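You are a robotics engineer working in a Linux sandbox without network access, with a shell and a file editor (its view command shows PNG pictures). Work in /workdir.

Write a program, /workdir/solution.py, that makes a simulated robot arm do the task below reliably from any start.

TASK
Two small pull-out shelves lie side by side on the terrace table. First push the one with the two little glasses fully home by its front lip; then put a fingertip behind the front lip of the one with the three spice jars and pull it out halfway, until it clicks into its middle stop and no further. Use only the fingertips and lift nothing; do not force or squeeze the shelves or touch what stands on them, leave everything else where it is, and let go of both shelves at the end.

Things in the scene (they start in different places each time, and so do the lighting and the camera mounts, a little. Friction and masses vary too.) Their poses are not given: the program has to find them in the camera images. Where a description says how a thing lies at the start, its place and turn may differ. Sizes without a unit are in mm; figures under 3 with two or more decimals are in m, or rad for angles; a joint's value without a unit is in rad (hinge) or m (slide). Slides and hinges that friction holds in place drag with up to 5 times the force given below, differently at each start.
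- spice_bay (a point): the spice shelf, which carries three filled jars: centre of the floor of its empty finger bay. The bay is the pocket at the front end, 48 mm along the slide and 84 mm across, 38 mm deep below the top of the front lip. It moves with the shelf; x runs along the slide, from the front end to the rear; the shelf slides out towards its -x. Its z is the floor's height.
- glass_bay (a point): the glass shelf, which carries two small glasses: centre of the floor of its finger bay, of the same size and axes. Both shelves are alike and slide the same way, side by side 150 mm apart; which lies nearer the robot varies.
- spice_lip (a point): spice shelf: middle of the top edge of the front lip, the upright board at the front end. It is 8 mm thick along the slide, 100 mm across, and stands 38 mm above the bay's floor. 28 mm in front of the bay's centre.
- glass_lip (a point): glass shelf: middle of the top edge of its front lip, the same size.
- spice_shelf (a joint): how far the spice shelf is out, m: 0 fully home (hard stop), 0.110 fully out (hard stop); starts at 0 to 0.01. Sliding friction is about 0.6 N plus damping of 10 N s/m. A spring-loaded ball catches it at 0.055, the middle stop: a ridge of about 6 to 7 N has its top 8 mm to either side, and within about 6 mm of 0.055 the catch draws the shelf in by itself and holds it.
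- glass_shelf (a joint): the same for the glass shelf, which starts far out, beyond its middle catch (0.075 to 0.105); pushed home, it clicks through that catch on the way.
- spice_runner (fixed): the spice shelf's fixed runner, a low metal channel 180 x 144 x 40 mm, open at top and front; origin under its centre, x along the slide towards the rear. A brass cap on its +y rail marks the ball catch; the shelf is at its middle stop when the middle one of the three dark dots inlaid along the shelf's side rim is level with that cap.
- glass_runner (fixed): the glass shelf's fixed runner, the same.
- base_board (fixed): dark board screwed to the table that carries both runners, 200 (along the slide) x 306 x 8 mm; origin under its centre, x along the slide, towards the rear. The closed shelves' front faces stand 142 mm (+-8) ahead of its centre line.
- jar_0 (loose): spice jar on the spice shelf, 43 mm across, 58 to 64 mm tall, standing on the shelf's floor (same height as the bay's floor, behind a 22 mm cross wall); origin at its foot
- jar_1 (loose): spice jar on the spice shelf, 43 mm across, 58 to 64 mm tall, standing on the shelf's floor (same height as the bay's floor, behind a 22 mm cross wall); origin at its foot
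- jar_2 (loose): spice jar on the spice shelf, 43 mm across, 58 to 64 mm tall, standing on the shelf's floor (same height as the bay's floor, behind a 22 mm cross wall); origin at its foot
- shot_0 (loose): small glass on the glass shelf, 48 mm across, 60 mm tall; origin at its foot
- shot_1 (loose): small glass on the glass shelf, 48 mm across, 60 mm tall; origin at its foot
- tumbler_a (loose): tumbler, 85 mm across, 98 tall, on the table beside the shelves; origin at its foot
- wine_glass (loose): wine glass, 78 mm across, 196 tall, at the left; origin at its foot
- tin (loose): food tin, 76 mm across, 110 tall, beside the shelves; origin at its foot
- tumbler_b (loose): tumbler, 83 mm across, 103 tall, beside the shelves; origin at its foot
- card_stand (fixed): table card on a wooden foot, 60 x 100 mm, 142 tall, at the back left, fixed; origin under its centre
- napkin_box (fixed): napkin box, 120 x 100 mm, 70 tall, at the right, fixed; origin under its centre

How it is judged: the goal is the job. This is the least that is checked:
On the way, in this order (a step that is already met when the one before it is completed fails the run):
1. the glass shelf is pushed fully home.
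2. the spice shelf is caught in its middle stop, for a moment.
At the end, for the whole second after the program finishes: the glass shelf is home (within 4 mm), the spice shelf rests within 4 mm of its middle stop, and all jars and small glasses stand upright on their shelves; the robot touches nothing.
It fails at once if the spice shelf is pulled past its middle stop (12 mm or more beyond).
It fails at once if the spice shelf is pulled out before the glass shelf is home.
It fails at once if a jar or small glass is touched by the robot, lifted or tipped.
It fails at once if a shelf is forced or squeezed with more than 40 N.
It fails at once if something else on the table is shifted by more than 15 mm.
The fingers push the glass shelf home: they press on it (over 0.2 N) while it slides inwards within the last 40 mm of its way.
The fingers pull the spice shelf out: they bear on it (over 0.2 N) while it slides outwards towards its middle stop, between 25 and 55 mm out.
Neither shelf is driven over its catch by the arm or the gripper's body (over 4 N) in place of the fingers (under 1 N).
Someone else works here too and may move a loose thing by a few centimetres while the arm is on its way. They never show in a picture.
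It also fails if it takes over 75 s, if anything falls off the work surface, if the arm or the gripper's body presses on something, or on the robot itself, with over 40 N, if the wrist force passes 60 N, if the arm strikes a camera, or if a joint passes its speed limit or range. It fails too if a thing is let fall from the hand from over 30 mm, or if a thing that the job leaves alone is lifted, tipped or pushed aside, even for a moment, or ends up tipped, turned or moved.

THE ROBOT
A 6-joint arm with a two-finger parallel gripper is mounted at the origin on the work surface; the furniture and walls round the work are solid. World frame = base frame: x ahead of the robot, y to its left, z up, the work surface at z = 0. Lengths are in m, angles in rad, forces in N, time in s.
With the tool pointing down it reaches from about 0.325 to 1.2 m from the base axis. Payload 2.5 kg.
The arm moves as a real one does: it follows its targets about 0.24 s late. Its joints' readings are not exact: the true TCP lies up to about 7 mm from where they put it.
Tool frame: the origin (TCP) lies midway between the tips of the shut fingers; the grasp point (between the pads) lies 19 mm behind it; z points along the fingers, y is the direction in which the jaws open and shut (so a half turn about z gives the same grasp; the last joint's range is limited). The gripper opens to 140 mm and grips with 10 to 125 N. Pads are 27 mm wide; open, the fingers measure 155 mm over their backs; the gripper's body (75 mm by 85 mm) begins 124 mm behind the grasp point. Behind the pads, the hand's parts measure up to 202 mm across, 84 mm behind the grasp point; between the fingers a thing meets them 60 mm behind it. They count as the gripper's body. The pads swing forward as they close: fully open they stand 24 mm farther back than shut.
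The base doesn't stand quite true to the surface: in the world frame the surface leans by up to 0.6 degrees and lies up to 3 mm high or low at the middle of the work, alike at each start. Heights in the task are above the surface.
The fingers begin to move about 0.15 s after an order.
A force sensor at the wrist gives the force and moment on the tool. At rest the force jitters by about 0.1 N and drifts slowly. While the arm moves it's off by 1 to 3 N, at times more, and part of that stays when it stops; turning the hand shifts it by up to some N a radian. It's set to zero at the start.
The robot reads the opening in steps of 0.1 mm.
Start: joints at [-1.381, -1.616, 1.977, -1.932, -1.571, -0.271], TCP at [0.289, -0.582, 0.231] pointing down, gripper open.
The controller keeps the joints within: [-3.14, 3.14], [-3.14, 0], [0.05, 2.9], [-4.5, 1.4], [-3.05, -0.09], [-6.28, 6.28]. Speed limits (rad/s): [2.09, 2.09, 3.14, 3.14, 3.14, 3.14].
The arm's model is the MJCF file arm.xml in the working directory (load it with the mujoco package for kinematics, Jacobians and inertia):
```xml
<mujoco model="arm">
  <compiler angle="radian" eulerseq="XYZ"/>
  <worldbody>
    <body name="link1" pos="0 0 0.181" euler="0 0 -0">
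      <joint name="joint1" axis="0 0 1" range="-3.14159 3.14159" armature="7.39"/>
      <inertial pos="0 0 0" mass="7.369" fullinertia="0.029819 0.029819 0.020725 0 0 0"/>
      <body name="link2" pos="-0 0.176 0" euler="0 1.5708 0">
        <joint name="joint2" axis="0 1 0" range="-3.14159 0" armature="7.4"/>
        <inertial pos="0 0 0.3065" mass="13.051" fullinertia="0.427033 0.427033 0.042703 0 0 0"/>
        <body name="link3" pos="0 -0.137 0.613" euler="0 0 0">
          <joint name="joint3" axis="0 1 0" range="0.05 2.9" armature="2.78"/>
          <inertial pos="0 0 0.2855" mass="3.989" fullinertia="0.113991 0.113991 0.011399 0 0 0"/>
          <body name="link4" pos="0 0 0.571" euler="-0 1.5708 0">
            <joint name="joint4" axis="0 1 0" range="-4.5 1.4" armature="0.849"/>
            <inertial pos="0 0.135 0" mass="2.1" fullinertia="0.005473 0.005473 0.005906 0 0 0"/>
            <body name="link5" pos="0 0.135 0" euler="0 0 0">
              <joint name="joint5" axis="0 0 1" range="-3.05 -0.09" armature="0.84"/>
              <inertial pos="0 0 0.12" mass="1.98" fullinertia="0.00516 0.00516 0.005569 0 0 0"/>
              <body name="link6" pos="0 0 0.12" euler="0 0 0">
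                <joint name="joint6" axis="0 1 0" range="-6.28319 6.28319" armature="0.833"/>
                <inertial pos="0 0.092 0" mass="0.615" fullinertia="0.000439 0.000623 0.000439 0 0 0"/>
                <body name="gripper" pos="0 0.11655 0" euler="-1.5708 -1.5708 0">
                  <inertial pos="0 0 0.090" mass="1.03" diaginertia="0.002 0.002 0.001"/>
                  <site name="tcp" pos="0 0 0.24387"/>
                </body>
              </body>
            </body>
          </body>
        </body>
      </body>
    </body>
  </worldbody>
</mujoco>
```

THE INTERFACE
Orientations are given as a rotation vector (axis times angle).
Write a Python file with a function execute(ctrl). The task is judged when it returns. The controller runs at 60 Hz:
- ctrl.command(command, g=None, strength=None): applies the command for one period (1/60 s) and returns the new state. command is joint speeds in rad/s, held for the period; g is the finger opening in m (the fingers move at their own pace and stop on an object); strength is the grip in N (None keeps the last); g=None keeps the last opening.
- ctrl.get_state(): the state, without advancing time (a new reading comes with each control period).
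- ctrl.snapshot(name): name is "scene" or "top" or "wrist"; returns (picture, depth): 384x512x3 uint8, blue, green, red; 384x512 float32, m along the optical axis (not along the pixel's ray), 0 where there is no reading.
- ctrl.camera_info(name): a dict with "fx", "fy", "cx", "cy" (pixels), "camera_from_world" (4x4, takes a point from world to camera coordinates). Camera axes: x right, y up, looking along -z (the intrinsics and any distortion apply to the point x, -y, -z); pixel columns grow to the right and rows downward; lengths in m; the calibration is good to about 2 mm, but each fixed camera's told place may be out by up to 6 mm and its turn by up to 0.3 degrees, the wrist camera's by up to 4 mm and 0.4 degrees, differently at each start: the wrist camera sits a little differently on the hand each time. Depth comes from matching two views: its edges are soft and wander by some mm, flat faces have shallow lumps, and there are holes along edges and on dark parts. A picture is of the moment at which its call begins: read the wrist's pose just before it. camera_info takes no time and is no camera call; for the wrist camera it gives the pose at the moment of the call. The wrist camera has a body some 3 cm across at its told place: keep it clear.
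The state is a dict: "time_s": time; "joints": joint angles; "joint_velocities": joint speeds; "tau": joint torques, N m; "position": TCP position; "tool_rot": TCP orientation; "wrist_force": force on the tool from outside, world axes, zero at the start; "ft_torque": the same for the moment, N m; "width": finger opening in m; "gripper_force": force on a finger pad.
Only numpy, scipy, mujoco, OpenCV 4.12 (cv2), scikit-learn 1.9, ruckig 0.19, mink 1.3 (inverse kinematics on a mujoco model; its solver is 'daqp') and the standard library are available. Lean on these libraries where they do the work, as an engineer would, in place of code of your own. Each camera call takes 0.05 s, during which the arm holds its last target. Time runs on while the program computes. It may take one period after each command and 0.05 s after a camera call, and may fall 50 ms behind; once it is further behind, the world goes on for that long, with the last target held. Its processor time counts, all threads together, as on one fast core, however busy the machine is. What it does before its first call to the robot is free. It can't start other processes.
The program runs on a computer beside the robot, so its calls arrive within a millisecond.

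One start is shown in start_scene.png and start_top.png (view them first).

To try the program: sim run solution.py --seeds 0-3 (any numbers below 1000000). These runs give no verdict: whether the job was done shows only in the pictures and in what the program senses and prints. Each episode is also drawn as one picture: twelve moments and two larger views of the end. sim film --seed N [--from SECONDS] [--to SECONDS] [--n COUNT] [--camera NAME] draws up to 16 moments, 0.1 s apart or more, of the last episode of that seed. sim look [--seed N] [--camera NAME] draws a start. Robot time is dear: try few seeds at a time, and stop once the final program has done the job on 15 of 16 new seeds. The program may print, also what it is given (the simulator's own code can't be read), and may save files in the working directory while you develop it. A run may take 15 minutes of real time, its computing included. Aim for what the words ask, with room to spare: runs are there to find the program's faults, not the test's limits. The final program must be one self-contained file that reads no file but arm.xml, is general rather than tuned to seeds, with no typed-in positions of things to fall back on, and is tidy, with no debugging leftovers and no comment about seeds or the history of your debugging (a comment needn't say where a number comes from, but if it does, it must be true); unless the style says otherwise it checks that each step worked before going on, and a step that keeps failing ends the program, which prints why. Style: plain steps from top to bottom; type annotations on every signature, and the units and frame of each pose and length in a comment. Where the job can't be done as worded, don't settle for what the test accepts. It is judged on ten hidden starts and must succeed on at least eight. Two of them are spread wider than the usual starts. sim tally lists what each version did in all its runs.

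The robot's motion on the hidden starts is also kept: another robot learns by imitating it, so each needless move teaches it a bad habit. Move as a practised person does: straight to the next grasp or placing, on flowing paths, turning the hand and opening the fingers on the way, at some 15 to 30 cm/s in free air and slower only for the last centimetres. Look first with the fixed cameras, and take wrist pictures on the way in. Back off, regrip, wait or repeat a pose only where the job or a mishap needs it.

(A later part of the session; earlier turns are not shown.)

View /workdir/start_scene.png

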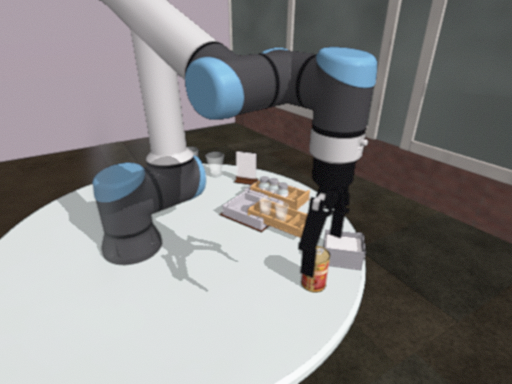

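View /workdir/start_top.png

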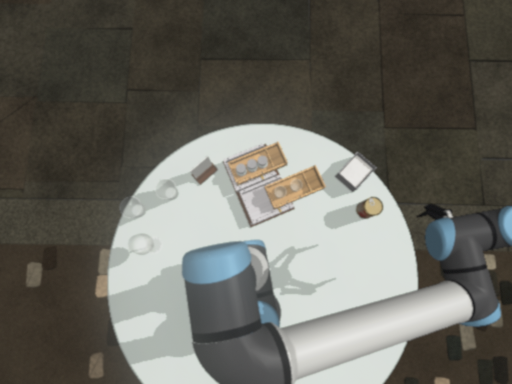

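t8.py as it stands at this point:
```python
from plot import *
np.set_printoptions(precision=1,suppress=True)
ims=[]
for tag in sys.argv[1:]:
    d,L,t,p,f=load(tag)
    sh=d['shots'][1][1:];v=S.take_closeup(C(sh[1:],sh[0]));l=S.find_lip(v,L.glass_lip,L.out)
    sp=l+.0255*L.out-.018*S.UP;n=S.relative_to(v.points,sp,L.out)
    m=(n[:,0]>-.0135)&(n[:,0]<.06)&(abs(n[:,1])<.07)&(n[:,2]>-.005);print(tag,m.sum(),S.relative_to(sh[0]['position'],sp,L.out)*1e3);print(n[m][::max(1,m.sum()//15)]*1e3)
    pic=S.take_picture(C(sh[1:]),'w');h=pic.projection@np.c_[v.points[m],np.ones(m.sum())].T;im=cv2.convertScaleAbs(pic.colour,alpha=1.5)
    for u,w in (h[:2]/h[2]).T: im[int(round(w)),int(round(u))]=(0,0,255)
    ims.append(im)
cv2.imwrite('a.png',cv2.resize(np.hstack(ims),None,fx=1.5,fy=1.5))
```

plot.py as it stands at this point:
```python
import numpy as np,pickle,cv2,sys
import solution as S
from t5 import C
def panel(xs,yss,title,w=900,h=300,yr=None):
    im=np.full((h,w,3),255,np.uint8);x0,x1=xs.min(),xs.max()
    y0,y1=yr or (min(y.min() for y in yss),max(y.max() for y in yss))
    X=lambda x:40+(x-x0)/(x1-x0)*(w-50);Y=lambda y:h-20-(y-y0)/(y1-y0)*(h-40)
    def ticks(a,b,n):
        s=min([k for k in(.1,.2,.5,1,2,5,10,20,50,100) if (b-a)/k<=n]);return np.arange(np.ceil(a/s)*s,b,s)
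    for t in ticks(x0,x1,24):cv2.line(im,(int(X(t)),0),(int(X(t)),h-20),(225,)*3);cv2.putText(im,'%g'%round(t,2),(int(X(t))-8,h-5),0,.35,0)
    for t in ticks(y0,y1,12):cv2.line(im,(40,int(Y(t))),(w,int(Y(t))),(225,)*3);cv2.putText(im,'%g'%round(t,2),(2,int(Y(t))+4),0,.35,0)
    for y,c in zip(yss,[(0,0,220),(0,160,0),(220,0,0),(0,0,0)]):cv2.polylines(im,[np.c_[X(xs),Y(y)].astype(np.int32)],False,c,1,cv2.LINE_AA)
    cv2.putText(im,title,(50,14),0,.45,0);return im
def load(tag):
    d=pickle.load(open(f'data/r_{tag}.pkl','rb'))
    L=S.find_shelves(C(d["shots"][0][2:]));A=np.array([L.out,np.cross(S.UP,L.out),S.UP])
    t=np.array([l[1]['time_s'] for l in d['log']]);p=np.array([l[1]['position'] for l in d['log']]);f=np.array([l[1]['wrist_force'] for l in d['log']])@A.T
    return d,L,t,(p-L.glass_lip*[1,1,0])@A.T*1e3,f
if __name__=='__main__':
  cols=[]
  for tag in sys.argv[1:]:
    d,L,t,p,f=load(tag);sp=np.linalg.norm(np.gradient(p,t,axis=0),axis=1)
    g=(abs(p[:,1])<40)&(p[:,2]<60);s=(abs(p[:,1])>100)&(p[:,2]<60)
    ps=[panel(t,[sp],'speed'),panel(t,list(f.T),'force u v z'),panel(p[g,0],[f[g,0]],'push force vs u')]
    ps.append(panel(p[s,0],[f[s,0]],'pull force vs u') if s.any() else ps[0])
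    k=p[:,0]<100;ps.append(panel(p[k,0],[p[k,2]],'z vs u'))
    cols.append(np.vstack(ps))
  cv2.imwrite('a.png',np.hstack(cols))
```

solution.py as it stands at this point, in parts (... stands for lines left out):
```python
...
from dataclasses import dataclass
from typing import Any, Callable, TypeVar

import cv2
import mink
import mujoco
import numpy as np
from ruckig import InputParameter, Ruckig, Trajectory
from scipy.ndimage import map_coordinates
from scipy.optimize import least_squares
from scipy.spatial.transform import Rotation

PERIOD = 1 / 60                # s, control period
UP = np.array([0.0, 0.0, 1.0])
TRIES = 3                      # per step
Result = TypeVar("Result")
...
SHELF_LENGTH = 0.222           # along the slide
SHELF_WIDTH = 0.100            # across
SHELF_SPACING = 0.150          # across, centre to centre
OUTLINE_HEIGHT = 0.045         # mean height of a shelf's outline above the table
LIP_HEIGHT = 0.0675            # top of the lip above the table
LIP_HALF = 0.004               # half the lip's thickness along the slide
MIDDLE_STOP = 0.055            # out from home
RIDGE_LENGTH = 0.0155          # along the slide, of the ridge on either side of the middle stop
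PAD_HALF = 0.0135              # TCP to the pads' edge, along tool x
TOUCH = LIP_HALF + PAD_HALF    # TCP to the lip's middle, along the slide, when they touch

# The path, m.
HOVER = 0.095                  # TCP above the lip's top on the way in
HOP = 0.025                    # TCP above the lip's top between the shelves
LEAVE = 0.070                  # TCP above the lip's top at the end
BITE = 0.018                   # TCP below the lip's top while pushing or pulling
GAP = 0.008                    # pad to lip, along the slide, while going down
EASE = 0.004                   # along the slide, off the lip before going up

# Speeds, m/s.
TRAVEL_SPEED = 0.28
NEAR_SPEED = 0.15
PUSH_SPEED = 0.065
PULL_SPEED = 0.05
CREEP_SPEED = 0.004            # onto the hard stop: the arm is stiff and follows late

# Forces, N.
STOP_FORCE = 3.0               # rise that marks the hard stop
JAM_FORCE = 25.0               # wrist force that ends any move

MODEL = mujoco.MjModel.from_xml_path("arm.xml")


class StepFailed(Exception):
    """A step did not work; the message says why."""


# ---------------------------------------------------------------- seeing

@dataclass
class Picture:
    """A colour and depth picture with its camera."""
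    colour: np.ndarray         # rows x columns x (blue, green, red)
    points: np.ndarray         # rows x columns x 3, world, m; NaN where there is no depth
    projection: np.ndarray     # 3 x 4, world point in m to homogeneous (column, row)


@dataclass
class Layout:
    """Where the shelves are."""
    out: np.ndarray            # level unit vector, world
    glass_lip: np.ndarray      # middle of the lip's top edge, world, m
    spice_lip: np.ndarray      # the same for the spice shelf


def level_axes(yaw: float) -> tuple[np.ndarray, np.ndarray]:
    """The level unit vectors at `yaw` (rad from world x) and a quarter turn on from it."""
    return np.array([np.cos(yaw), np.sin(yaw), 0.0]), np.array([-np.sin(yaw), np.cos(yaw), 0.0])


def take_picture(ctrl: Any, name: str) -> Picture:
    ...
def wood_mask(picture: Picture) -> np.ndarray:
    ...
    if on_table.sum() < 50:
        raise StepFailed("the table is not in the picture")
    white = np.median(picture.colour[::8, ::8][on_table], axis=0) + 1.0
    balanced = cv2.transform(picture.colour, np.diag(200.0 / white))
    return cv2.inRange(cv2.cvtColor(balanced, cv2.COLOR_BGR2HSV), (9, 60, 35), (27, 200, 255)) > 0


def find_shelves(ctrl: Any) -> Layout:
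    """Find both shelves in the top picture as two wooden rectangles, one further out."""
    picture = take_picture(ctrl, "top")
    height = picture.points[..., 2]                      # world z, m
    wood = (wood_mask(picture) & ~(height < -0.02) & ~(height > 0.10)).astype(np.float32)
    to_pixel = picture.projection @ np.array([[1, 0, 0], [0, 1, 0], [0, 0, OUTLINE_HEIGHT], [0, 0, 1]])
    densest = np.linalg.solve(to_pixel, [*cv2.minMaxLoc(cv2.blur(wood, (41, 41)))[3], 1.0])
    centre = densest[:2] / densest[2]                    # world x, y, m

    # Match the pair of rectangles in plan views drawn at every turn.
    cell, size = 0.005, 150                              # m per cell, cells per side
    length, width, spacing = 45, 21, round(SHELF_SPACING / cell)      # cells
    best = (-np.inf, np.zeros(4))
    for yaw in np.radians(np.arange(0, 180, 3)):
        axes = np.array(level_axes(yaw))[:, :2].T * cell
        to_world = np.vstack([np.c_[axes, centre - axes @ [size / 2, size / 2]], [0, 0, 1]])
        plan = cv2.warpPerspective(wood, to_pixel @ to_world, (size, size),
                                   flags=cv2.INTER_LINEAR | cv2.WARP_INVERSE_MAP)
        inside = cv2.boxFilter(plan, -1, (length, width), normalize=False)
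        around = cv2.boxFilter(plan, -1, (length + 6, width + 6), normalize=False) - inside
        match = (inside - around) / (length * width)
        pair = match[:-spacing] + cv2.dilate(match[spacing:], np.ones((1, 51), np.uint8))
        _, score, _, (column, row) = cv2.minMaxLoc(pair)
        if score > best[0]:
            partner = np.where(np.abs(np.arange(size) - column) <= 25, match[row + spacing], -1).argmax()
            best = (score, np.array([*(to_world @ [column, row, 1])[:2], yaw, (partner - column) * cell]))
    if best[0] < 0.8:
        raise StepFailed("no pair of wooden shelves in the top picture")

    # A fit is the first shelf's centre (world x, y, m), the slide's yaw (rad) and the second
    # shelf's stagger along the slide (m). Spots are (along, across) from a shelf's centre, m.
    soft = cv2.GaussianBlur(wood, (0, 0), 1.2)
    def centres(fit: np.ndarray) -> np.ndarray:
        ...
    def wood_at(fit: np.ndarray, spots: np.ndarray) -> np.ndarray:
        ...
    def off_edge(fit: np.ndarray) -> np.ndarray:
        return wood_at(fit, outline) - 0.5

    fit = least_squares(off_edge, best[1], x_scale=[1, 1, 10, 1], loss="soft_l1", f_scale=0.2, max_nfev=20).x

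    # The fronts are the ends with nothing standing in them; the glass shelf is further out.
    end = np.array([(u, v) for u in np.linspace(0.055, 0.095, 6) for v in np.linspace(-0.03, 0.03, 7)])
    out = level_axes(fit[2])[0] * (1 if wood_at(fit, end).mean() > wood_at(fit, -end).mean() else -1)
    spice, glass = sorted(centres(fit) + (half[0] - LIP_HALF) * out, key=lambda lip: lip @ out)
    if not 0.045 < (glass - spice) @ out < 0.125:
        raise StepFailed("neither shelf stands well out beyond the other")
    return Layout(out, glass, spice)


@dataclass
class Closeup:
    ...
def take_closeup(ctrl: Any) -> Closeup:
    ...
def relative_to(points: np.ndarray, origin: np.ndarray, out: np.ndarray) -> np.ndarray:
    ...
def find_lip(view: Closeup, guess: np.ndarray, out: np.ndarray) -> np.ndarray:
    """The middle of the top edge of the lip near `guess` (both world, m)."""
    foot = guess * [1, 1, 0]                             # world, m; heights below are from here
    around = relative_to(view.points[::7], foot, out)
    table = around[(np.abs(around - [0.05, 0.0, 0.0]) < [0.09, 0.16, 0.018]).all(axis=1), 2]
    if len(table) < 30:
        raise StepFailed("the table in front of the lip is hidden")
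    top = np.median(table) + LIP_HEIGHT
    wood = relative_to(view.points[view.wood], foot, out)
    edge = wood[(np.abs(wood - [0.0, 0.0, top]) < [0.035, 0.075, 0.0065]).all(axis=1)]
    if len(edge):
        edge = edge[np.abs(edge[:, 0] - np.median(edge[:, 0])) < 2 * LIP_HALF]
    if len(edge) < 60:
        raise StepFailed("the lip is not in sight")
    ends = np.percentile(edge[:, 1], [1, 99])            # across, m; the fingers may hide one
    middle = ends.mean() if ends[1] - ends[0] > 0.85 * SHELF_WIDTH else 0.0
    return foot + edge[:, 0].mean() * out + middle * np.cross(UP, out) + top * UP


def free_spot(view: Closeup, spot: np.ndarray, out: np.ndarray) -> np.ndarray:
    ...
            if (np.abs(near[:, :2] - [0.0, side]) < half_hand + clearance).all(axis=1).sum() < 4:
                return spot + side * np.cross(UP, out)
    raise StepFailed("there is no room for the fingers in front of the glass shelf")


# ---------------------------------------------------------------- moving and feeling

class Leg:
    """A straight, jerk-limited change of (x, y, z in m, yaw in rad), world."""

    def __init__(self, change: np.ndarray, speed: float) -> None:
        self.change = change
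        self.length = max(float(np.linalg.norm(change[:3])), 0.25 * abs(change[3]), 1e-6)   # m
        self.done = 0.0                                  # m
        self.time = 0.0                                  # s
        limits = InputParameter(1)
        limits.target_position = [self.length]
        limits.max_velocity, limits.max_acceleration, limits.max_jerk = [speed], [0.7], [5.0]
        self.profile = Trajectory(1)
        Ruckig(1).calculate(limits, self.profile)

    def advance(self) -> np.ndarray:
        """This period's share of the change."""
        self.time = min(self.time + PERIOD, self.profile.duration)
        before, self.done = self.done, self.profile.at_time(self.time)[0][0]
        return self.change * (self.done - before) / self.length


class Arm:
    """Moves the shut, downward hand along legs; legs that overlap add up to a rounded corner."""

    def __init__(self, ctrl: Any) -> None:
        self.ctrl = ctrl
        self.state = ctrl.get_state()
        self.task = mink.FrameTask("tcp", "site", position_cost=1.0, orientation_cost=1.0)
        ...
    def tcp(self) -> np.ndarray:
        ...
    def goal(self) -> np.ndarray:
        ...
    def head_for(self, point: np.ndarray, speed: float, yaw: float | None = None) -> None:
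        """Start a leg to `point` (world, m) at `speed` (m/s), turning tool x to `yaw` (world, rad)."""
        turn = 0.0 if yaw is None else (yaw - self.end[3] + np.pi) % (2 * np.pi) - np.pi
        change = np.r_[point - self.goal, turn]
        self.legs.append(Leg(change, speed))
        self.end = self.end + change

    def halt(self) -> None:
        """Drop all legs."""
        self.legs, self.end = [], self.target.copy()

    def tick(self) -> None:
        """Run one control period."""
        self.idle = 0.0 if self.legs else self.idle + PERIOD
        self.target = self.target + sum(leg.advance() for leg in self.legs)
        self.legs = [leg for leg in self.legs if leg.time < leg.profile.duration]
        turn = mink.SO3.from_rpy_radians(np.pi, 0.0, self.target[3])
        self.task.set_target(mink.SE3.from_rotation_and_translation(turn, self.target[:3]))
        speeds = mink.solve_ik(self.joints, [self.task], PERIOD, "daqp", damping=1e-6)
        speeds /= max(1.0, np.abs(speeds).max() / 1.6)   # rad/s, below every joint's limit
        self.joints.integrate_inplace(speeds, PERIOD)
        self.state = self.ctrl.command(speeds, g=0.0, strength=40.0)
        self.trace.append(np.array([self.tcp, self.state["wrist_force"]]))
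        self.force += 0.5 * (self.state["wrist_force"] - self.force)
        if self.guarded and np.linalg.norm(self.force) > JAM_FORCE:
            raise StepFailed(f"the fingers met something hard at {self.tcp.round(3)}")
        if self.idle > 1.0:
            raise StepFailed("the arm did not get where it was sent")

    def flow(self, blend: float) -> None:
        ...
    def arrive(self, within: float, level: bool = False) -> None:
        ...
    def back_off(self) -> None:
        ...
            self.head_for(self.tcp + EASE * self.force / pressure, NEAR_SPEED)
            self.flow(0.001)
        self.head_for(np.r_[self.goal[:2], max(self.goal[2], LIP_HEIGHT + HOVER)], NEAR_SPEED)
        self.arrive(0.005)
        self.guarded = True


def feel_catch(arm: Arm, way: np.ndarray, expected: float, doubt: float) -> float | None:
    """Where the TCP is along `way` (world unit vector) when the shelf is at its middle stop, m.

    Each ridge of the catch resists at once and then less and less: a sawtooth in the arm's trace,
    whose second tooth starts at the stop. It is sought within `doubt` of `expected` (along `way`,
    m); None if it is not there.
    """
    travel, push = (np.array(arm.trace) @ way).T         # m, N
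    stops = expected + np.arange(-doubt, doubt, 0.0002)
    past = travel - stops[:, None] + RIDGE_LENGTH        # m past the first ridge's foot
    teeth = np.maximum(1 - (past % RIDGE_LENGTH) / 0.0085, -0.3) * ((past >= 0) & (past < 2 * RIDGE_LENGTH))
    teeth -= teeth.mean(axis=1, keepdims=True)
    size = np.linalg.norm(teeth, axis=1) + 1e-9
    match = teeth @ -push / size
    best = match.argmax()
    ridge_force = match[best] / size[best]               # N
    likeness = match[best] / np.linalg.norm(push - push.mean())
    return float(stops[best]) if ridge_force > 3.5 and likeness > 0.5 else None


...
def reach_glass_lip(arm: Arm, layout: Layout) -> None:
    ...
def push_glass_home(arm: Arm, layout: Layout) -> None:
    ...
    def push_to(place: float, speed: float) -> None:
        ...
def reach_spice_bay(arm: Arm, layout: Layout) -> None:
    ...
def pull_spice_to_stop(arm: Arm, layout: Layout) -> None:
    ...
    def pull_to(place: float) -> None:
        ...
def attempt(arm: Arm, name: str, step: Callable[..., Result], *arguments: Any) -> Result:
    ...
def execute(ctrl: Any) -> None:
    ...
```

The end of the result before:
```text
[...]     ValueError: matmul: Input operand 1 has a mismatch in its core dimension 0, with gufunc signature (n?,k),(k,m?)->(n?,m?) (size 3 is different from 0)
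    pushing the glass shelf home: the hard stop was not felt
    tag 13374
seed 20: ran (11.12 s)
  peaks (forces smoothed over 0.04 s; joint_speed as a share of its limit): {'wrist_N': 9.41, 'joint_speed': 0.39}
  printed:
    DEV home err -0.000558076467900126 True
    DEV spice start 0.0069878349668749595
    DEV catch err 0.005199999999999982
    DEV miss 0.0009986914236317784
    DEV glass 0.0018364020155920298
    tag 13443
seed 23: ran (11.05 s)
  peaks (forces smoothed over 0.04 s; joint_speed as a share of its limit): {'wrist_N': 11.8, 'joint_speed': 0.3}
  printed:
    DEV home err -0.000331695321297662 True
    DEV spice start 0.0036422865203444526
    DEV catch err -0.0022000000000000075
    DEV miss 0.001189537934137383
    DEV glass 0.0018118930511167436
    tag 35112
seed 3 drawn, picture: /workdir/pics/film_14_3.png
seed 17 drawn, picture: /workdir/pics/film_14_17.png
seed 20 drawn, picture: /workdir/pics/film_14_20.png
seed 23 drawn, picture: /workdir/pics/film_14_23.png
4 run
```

```bash
cd /workdir; python plot.py 13374 5898; cp a.png b.png; python plot.py 13443 35112; cp a.png c.png; python t8.py 13374 >/dev/null
```

View /workdir/b.png

View /workdir/c.png

View /workdir/pics/film_14_17.png

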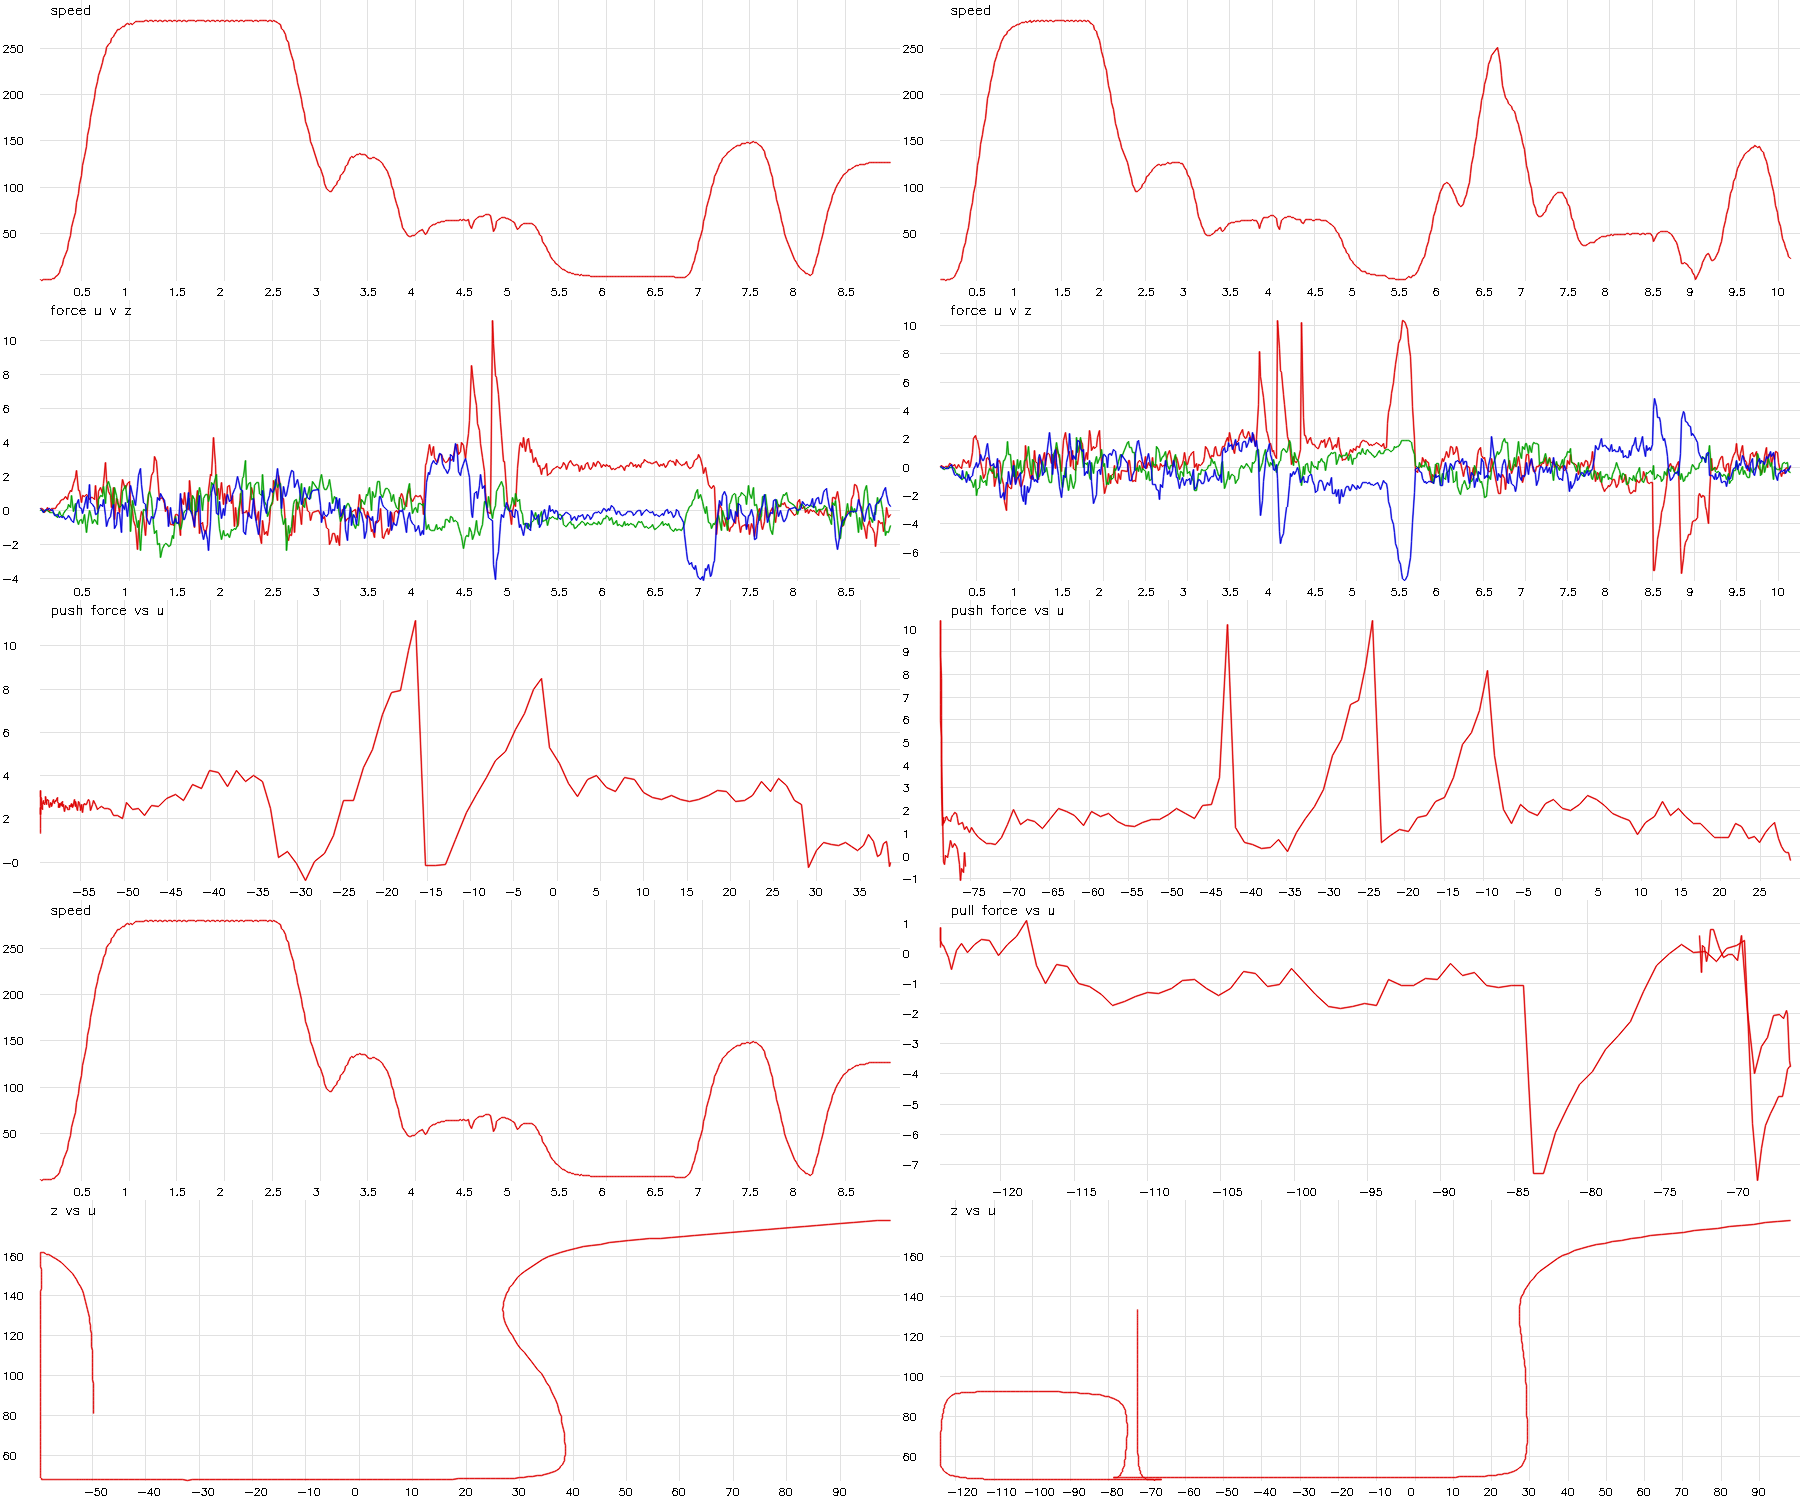

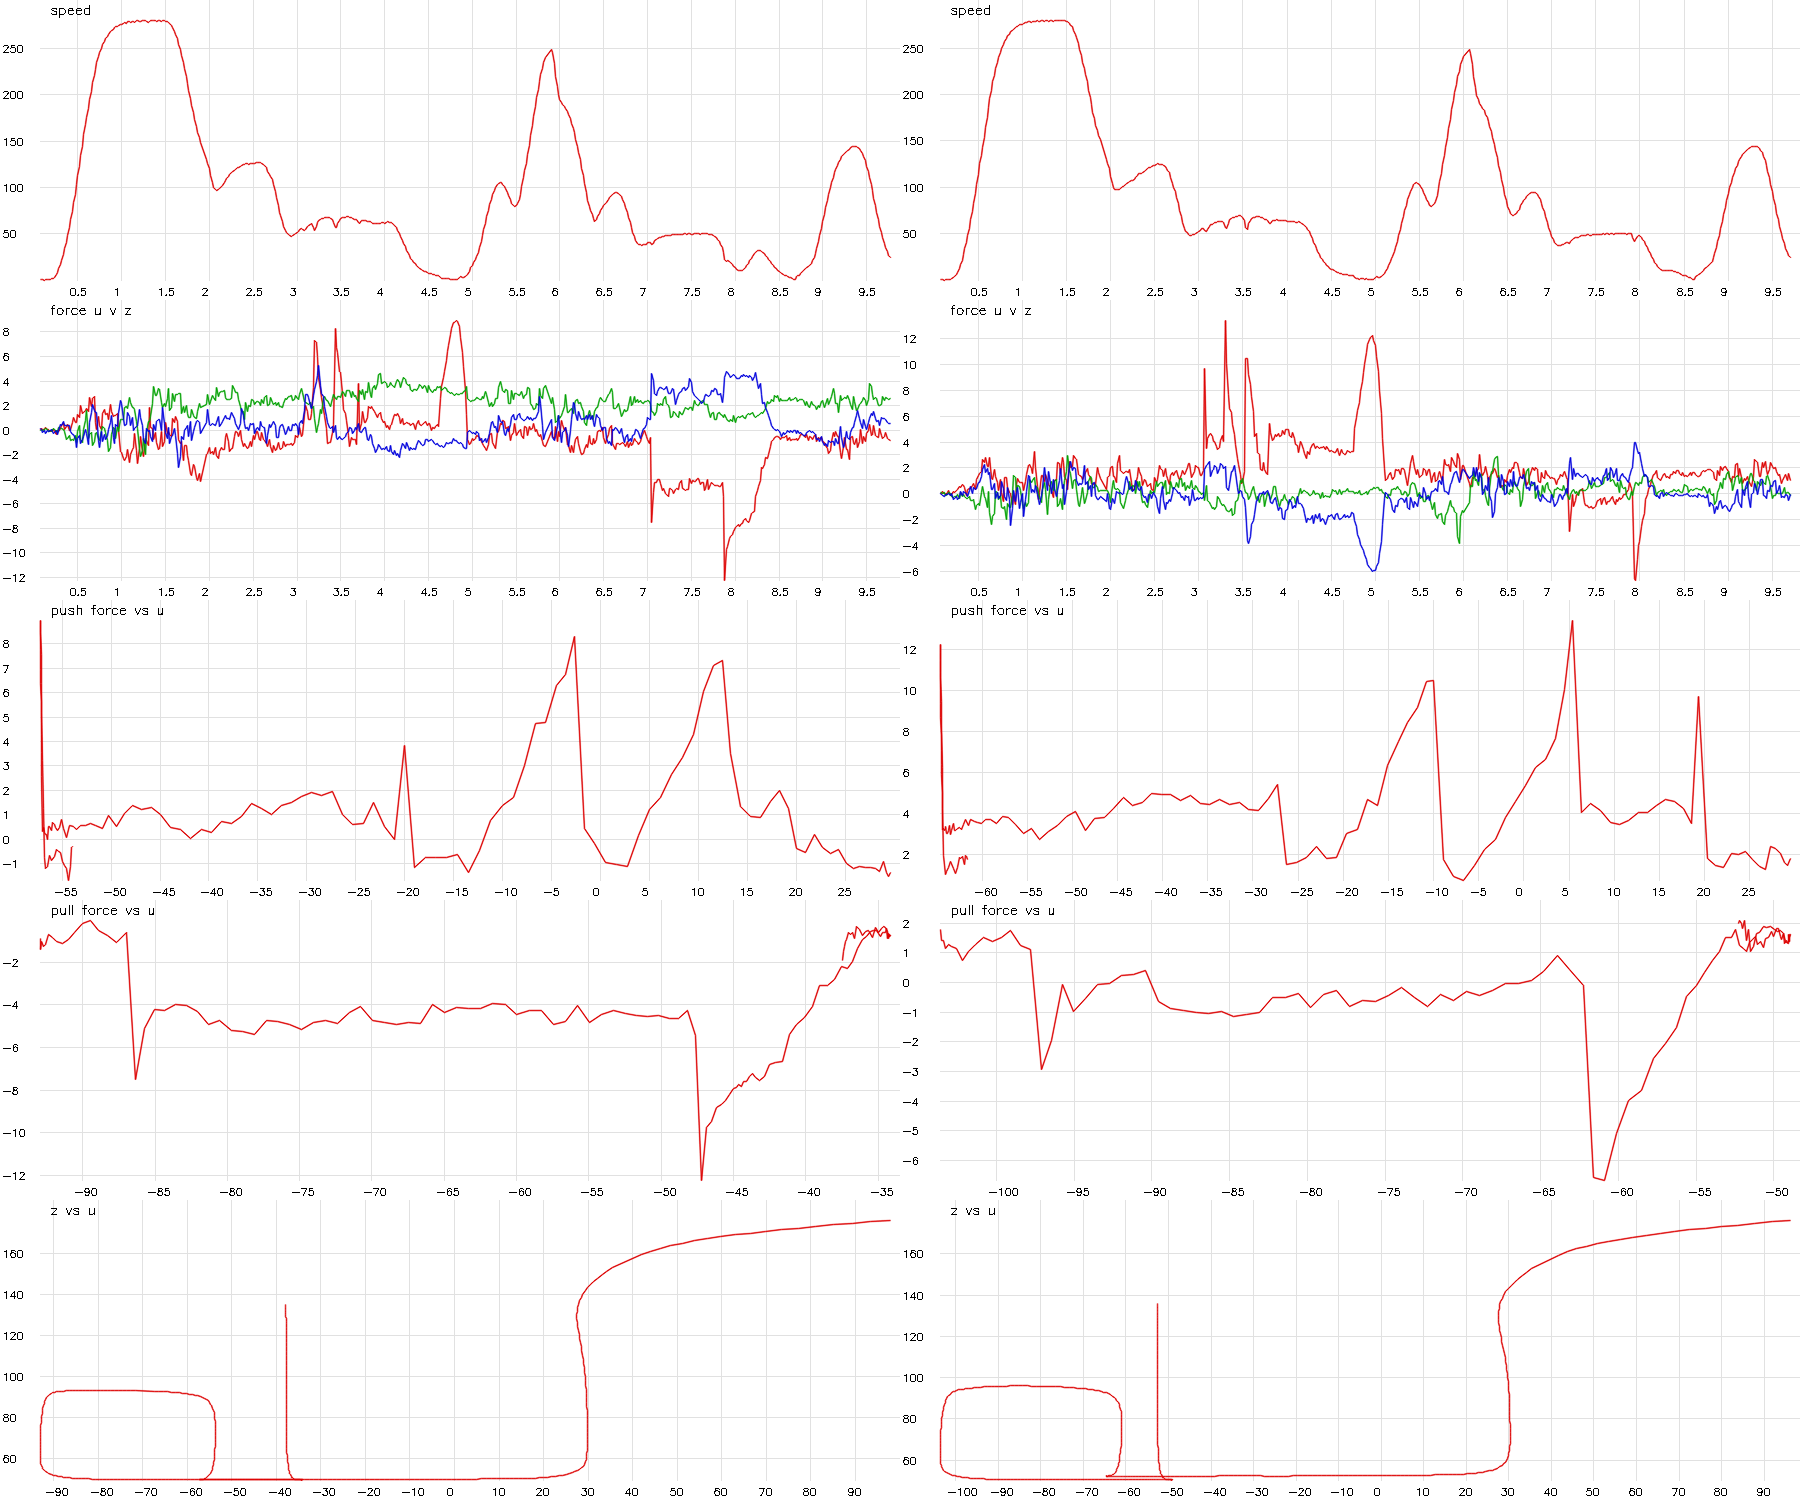

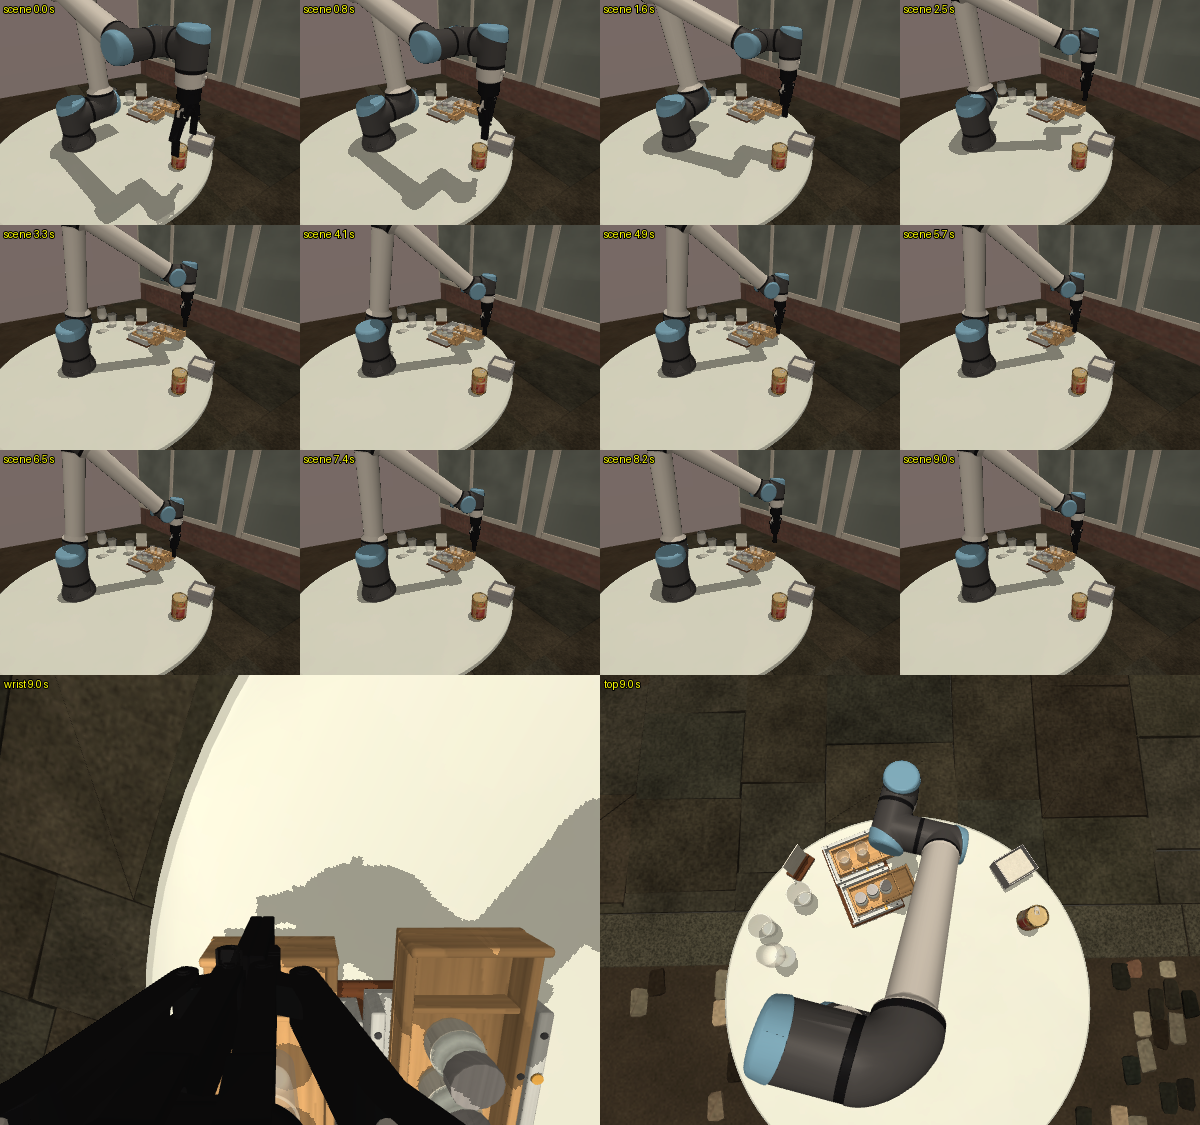

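```bash
cd /workdir; python - <<'E'
s=open('solution.py').read()
def rep(a,b):
    global s
    assert s.count(a)==1,a
    s=s.replace(a,b)
def cut(a,b,new):
    global s
    i=s.index(a);j=s.index(b,i) if b else len(s)
    s=s[:i]+new+s[j:]
rep('InputParameter, Ruckig, Trajectory','InputParameter, OutputParameter, Ruckig')
rep('import map_coordinates','import map_coordinates, median_filter')
rep('''RIDGE_LENGTH =''','''GLASS_START = (0.075, 0.105)   # out from home, least and most
SPICE_START = (0.0, 0.010)     # out from home, least and most
RIDGE_LENGTH =''')
rep('''
# The path, m.''','''
# Errors along the slide, m.
LIP_BIAS = 0.0018              # the wrist picture puts a lip this much too far out
DOUBT = 0.004                  # allowed for in a place that has been seen close up or felt

# The path, m.''')
rep('PULL_SPEED = 0.05','PULL_SPEED = 0.04')
rep('STOP_FORCE = 3.0 ','STOP_FORCE = 4.5 ')
cut('@dataclass\nclass Layout','def level_axes','''@dataclass
class Shelf:
    """What is known of a shelf. A "place" is a TCP position measured along `way`, m."""
    lip: np.ndarray            # middle of the lip's top edge, world, m
    out: np.ndarray            # level unit vector, world
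    way: np.ndarray            # the way it is to be moved: `out` or its opposite
    stop: float | None = None  # place at which the fingers have it at its middle stop
    doubt: float = np.inf      # most by which `stop` may be wrong, m

    def touch(self) -> float:
        """The place at which the fingers meet the lip."""
        return float(self.lip @ self.way) - TOUCH

    def expect_stop(self, start: tuple[float, float]) -> None:
        """On first sight, guess `stop` from how far out the shelf starts (least and most, m)."""
        if self.stop is None:
            self.stop = self.touch() + abs(np.mean(start) - MIDDLE_STOP)
            self.doubt = np.ptp(start) / 2 + DOUBT

    def follow(self, tcp: np.ndarray) -> None:
        """Move the lip on as far as fingers at `tcp` (world, m) have driven it."""
        self.lip = self.lip + max(0.0, tcp @ self.way - self.touch()) * self.way


''')
rep('''-> Layout:
    """Find both shelves in the top picture as two wooden rectangles, one further out."""''','''-> tuple[Shelf, Shelf]:
    """The glass shelf and the spice shelf: two wooden rectangles in the top picture."""''')
cut('    spice, glass = sorted(','@dataclass\nclass Closeup','''    lips = centres(fit) + (half[0] - LIP_HALF) * out     # world, m
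    spice, glass = lips[np.argsort(lips @ out)]
    if (glass - spice) @ out < 0.03:
        raise StepFailed("neither shelf stands well out beyond the other")
    return Shelf(glass, out, -out), Shelf(spice, out, out)


''')
rep('np.ones((1, 51), np.uint8)','np.ones((1, 2 * stagger + 1), np.uint8)')
rep('''            partner = np.where(np.abs(np.arange(size) - column) <= 25, match[row + spacing], -1).argmax()
''','''            partner = np.where(np.abs(np.arange(size) - column) <= stagger, match[row + spacing], -1).argmax()
''')
rep('length, width, spacing = 45, 21, round(SHELF_SPACING / cell)      # cells','length, width, spacing, stagger = 45, 21, 30, 27     # cells; stagger is the most there can be')
rep('foot + edge[:, 0].mean() * out','foot + (edge[:, 0].mean() - LIP_BIAS) * out')
cut('class Leg:','class Arm:','''class Leg:
    """A straight, jerk-limited change of (x, y, z in m, yaw in rad), world."""

    def __init__(self, change: np.ndarray, speed: float) -> None:
        self.length = max(float(np.linalg.norm(change[:3])), 0.25 * abs(change[3]), 1e-6)   # m
        self.direction = change / self.length
        self.finished = False
        self.planner, self.now, self.next = Ruckig(1, PERIOD), InputParameter(1), OutputParameter(1)
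        self.now.max_velocity, self.now.max_acceleration, self.now.max_jerk = [speed], [0.7], [5.0]

    def advance(self) -> np.ndarray:
        """This period's share of the change; `length` may be altered on the way."""
        self.now.target_position = [self.length]
        self.planner.update(self.now, self.next)
        step = self.next.new_position[0] - self.now.current_position[0]      # m
        self.next.pass_to_input(self.now)
        self.finished = self.next.time >= self.next.trajectory.duration
        return step * self.direction


''')
rep('if leg.time < leg.profile.duration]','if not leg.finished]')
rep('''    def halt(self)''','''    def slide_to(self, place: float, way: np.ndarray, speed: float) -> None:
        """Head for `place` (m) along `way` (world unit vector), by the running leg if it goes that way."""
        further = place - self.goal @ way                # m
        if self.legs and self.legs[-1].direction[:3] @ way > 0.999999:
            self.legs[-1].length += further
            self.end[:3] += further * way
        elif abs(further) > 1e-5:
            self.head_for(self.goal + further * way, speed)

    def halt(self)''')
cut('def feel_catch',None,'''def feel_catch(arm: Arm, shelf: Shelf) -> float | None:
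    """The place (m) of the shelf's middle stop as felt so far; None if it has not been felt.

    Each of the catch's two ridges resists at once and then less and less, so the force over the
    way is a sawtooth whose second tooth starts at the stop.
    """
    places, force = (np.array(arm.trace) @ shelf.way).T  # m, N
    near = places > shelf.stop - shelf.doubt - RIDGE_LENGTH - 0.008
    if near.sum() < 8:
        return None
    resistance = median_filter(-force[near], 3, mode="mirror")      # N, without the knocks of contact
    stops = shelf.stop + np.arange(-shelf.doubt, shelf.doubt, 0.0002)
    past = places[near] - stops[:, None] + RIDGE_LENGTH  # m past the first ridge's foot
    teeth = np.maximum(1 - (past % RIDGE_LENGTH) / 0.0085, -0.3) * ((past >= 0) & (past < 2 * RIDGE_LENGTH))
    teeth -= teeth.mean(axis=1, keepdims=True)
    size = np.linalg.norm(teeth, axis=1) + 1e-9
    match = teeth @ resistance / size                    # N
    best = match.argmax()
    tooth_height = match[best] / size[best]              # N
    return float(stops[best]) if tooth_height > 3.5 and match[best] > 7.0 else None


def slide_by_feel(arm: Arm, shelf: Shelf, blind: float, beyond: float, speed: float) -> bool:
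    """Slide the shelf at `speed` (m/s) to `beyond` (m) past its middle stop, feeling for that stop.

    Until the catch is felt the fingers head for the place `blind` (m). True if it was felt.
    """
    arm.trace.clear()
    arm.slide_to(max(blind, arm.goal @ shelf.way), shelf.way, speed)
    arm.flow(0.012)
    felt = None
    while arm.legs:
        arm.tick()
        felt = feel_catch(arm, shelf) or felt
        if felt is not None:
            arm.slide_to(felt + beyond, shelf.way, speed)
    if felt is not None:
        shelf.stop, shelf.doubt = felt, DOUBT
    return felt is not None


def creep_to_hard_stop(arm: Arm, shelf: Shelf, limit: float) -> None:
    """Push on slowly, at most to the place `limit` (m), until the force rises."""
    arm.slide_to(limit, shelf.way, CREEP_SPEED)
    while np.linalg.norm(arm.target[:3] - arm.tcp) > 0.003:
        arm.tick()
    sliding = -arm.force @ shelf.way                     # N
    while -arm.force @ shelf.way < sliding + STOP_FORCE:
        if not arm.legs:
            raise StepFailed("the hard stop was not felt")
        arm.tick()
        sliding = min(sliding, -arm.force @ shelf.way)
    arm.halt()


def let_go(arm: Arm, shelf: Shelf, height: float) -> None:
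    """Ease the fingers off the lip and start them rising to `height` (m) above its top."""
    arm.head_for(arm.goal - EASE * shelf.way, NEAR_SPEED)
    arm.flow(EASE - 0.001)
    arm.head_for(arm.goal + (BITE + height) * UP, NEAR_SPEED)


# ---------------------------------------------------------------- the job

def push_glass_home(arm: Arm, glass: Shelf, spice: Shelf) -> None:
    """Push the glass shelf by its lip, through its catch and gently onto its hard stop."""
    # Come down in front of the lip, correcting the aim from a wrist picture on the way.
    stand_off = (TOUCH + GAP) * glass.out                # lip to TCP, world, m
    arm.head_for(glass.lip + stand_off + HOVER * UP, TRAVEL_SPEED, np.arctan2(glass.out[1], glass.out[0]))
    arm.flow(0.04)
    arm.head_for(glass.lip + stand_off - BITE * UP, 0.85 * NEAR_SPEED)
    arm.arrive(0.018, level=True)
    view = take_closeup(arm.ctrl)
    error = find_lip(view, glass.lip, glass.out) - glass.lip        # world, m
    glass.lip, spice.lip = glass.lip + error, spice.lip + error
    glass.expect_stop(GLASS_START)
    arm.head_for(free_spot(view, glass.lip + stand_off - BITE * UP, glass.out), NEAR_SPEED)
    arm.flow(0.006)

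    # Push. The catch, felt in passing, tells where home is, so only the very end need be slow.
    home, doubt = glass.stop + MIDDLE_STOP, glass.doubt  # place, m
    try:
        slide_by_feel(arm, glass, home - doubt, MIDDLE_STOP - 0.0015, PUSH_SPEED)
        creep_to_hard_stop(arm, glass, home + doubt + DOUBT)
    finally:
        glass.follow(arm.tcp)
    print(f"Glass shelf home: hard stop felt {1000 * (glass.touch() - glass.stop):.1f} mm past its middle stop.")
    let_go(arm, glass, HOP)
    arm.flow(0.018)


def pull_spice_to_stop(arm: Arm, spice: Shelf) -> None:
    """Pull the spice shelf by its lip until the catch draws it in, let go and look at it."""
    # Come down behind the lip, correcting the aim from a wrist picture on the way.
    stand_off = -(TOUCH + GAP) * spice.out               # lip to TCP, world, m
    arm.head_for(spice.lip + stand_off + HOP * UP, TRAVEL_SPEED)
    arm.arrive(0.10, level=True)
    spice.lip = find_lip(take_closeup(arm.ctrl), spice.lip, spice.out)
    spice.expect_stop(SPICE_START)
    arm.head_for(spice.lip + stand_off + HOP * UP, NEAR_SPEED)
    arm.flow(0.010)
    arm.head_for(spice.lip + stand_off - BITE * UP, 0.7 * NEAR_SPEED)
    arm.flow(0.004)

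    # Pull over the ridge and end just short of the stop: the catch does the rest.
    try:
        felt = slide_by_feel(arm, spice, spice.stop, -0.002, PULL_SPEED)
        arm.arrive(0.001)
    finally:
        spice.follow(arm.tcp)
    let_go(arm, spice, LEAVE)
    arm.arrive(0.003)

    spice.lip = find_lip(take_closeup(arm.ctrl), spice.lip, spice.out)
    miss = spice.touch() - spice.stop                    # m beyond the middle stop
    report = f"catch {'felt' if felt else 'not felt'}, lip seen {1000 * miss:+.1f} mm from the middle stop"
    if abs(miss) > spice.doubt:
        raise StepFailed(report)
    print(f"Spice shelf out: {report}.")


def attempt(arm: Arm, name: str, step: Callable[..., Result], *arguments: Any) -> Result:
    """Run a step, backing off and trying again if it fails."""
    for _ in range(TRIES):
        try:
            return step(*arguments)
        except StepFailed as failure:
            print(f"Trouble {name}: {failure}.")
            arm.back_off()
    raise StepFailed(f"{name} failed {TRIES} times")


def execute(ctrl: Any) -> None:
    """Do the job, or stop clear of the shelves and say why not."""
    arm = Arm(ctrl)
    try:
        glass, spice = attempt(arm, "finding the shelves", find_shelves, ctrl)
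        attempt(arm, "pushing the glass shelf home", push_glass_home, arm, glass, spice)
        attempt(arm, "pulling the spice shelf out", pull_spice_to_stop, arm, spice)
    except StepFailed as failure:
        print(f"Stopped: {failure}.")
''')
open('solution.py','w').write(s)
p=open('plot.py').read()
p=p.replace('L=S.find_shelves(C(d["shots"][0][2:]))','G,P=S.find_shelves(C(d["shots"][0][2:]));L=types.SimpleNamespace(out=G.out,glass_lip=G.lip,spice_lip=P.lip)').replace('pickle,cv2,sys','pickle,cv2,sys,types')
open('plot.py','w').write(p)
E
cat > t9.py <<'E'
from plot import *
import time
# replay recorded force traces through the online catch finder
for tag in (4096,5898,13374,13443,35112):
    d,L,t,p,f=load(tag)
    tr=np.array([[l[1]['position'],l[1]['wrist_force']] for l in d['log']])
    for name,sel,way,start in (('push',(abs(p[:,1])<40)&(p[:,2]<80),-L.out,S.GLASS_START),('pull',(abs(p[:,1])>100)&(p[:,2]<80),L.out,S.SPICE_START)):
        if not sel.any():continue
        k=np.nonzero(sel)[0];k=k[:np.argmax(tr[k,0]@way)];T=tr[k];s0=T[:25,0]@way;s0=s0.min()+.008
        sh=S.Shelf(way*(s0+S.TOUCH),L.out,way);sh.expect_stop(start);last='x';o=[];t0=time.process_time()
        for n in range(1,len(T)):
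            c=S.feel_catch(types.SimpleNamespace(trace=list(T[:n])),sh);c=None if c is None else round((c-s0)*1e3,1)
            if c!=last:o.append((round(float(T[n-1,0]@way-s0)*1e3,1),c if c is None else float(c)));last=c
        print(tag,name,'%.2fms'%((time.process_time()-t0)/len(T)*1e3),o)
E
python t9.py
```

```text
4096 push 0.40ms [(-6.6, None), (4.3, 19.0), (5.1, None), (6.9, 19.0), (13.6, None), (21.3, 35.8), (23.1, 35.6), (24.1, 35.8), (36.5, 35.6), (90.6, 35.4)]
4096 pull 0.07ms [(-7.4, None), (32.5, 47.4), (35.2, 47.0), (46.8, 46.8)]
5898 push 0.28ms [(-7.9, None), (31.8, 46.2), (32.9, 45.4), (46.3, 45.2)]
5898 pull 0.06ms [(-7.4, None), (33.1, 47.8), (35.6, 47.4), (47.7, 47.2)]
13374 push 0.37ms [(-7.2, None), (33.2, 47.8), (44.6, 47.6), (47.8, 46.8)]
13443 push 0.23ms [(-7.9, None), (10.4, 24.8), (25.5, 24.4)]
13443 pull 0.08ms [(-7.7, None), (38.2, 53.2), (39.2, 53.0), (42.5, 53.2), (44.4, 53.0)]
35112 push 0.25ms [(-8.0, None), (3.8, 19.2), (4.7, None), (17.8, 32.4), (19.9, 31.6), (22.1, 32.2), (23.2, 32.4), (33.1, 32.2), (65.6, 32.0)]
35112 pull 0.07ms [(-7.6, None), (34.8, 49.6), (36.4, 49.2), (37.2, 49.0)]
```

```bash
cd /workdir; cat solution.py wrap.txt > dev.py; sim run dev.py --seeds 3,17,27,24
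```

```text
seed 3: ran (11.7 s)
  peaks (forces smoothed over 0.04 s; joint_speed as a share of its limit): {'wrist_N': 14.1, 'joint_speed': 0.24}
  printed:
    Glass shelf home: hard stop felt 54.5 mm past its middle stop.
    Spice shelf out: catch felt, lip seen +0.1 mm from the middle stop.
    tag 5898
seed 17: ran (12.3 s)
  peaks (forces smoothed over 0.04 s; joint_speed as a share of its limit): {'wrist_N': 12.74, 'joint_speed': 0.23}
  printed:
    Glass shelf home: hard stop felt 54.3 mm past its middle stop.
    Spice shelf out: catch felt, lip seen -0.4 mm from the middle stop.
    tag 13374
seed 27: ran (11.45 s)
  peaks (forces smoothed over 0.04 s; joint_speed as a share of its limit): {'wrist_N': 14.49, 'joint_speed': 0.24}
  printed:
    Glass shelf home: hard stop felt 54.5 mm past its middle stop.
    Spice shelf out: catch felt, lip seen +0.4 mm from the middle stop.
    tag 30511
seed 24: ran (11.8 s)
  peaks (forces smoothed over 0.04 s; joint_speed as a share of its limit): {'wrist_N': 13.87, 'joint_speed': 0.34}
  printed:
    Glass shelf home: hard stop felt 54.8 mm past its middle stop.
    Spice shelf out: catch felt, lip seen +0.3 mm from the middle stop.
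    tag 16936
seed 3 drawn, picture: /workdir/pics/film_18_3.png
seed 17 drawn, picture: /workdir/pics/film_18_17.png
seed 24 drawn, picture: /workdir/pics/film_18_24.png
seed 27 drawn, picture: /workdir/pics/film_18_27.png
4 run
```

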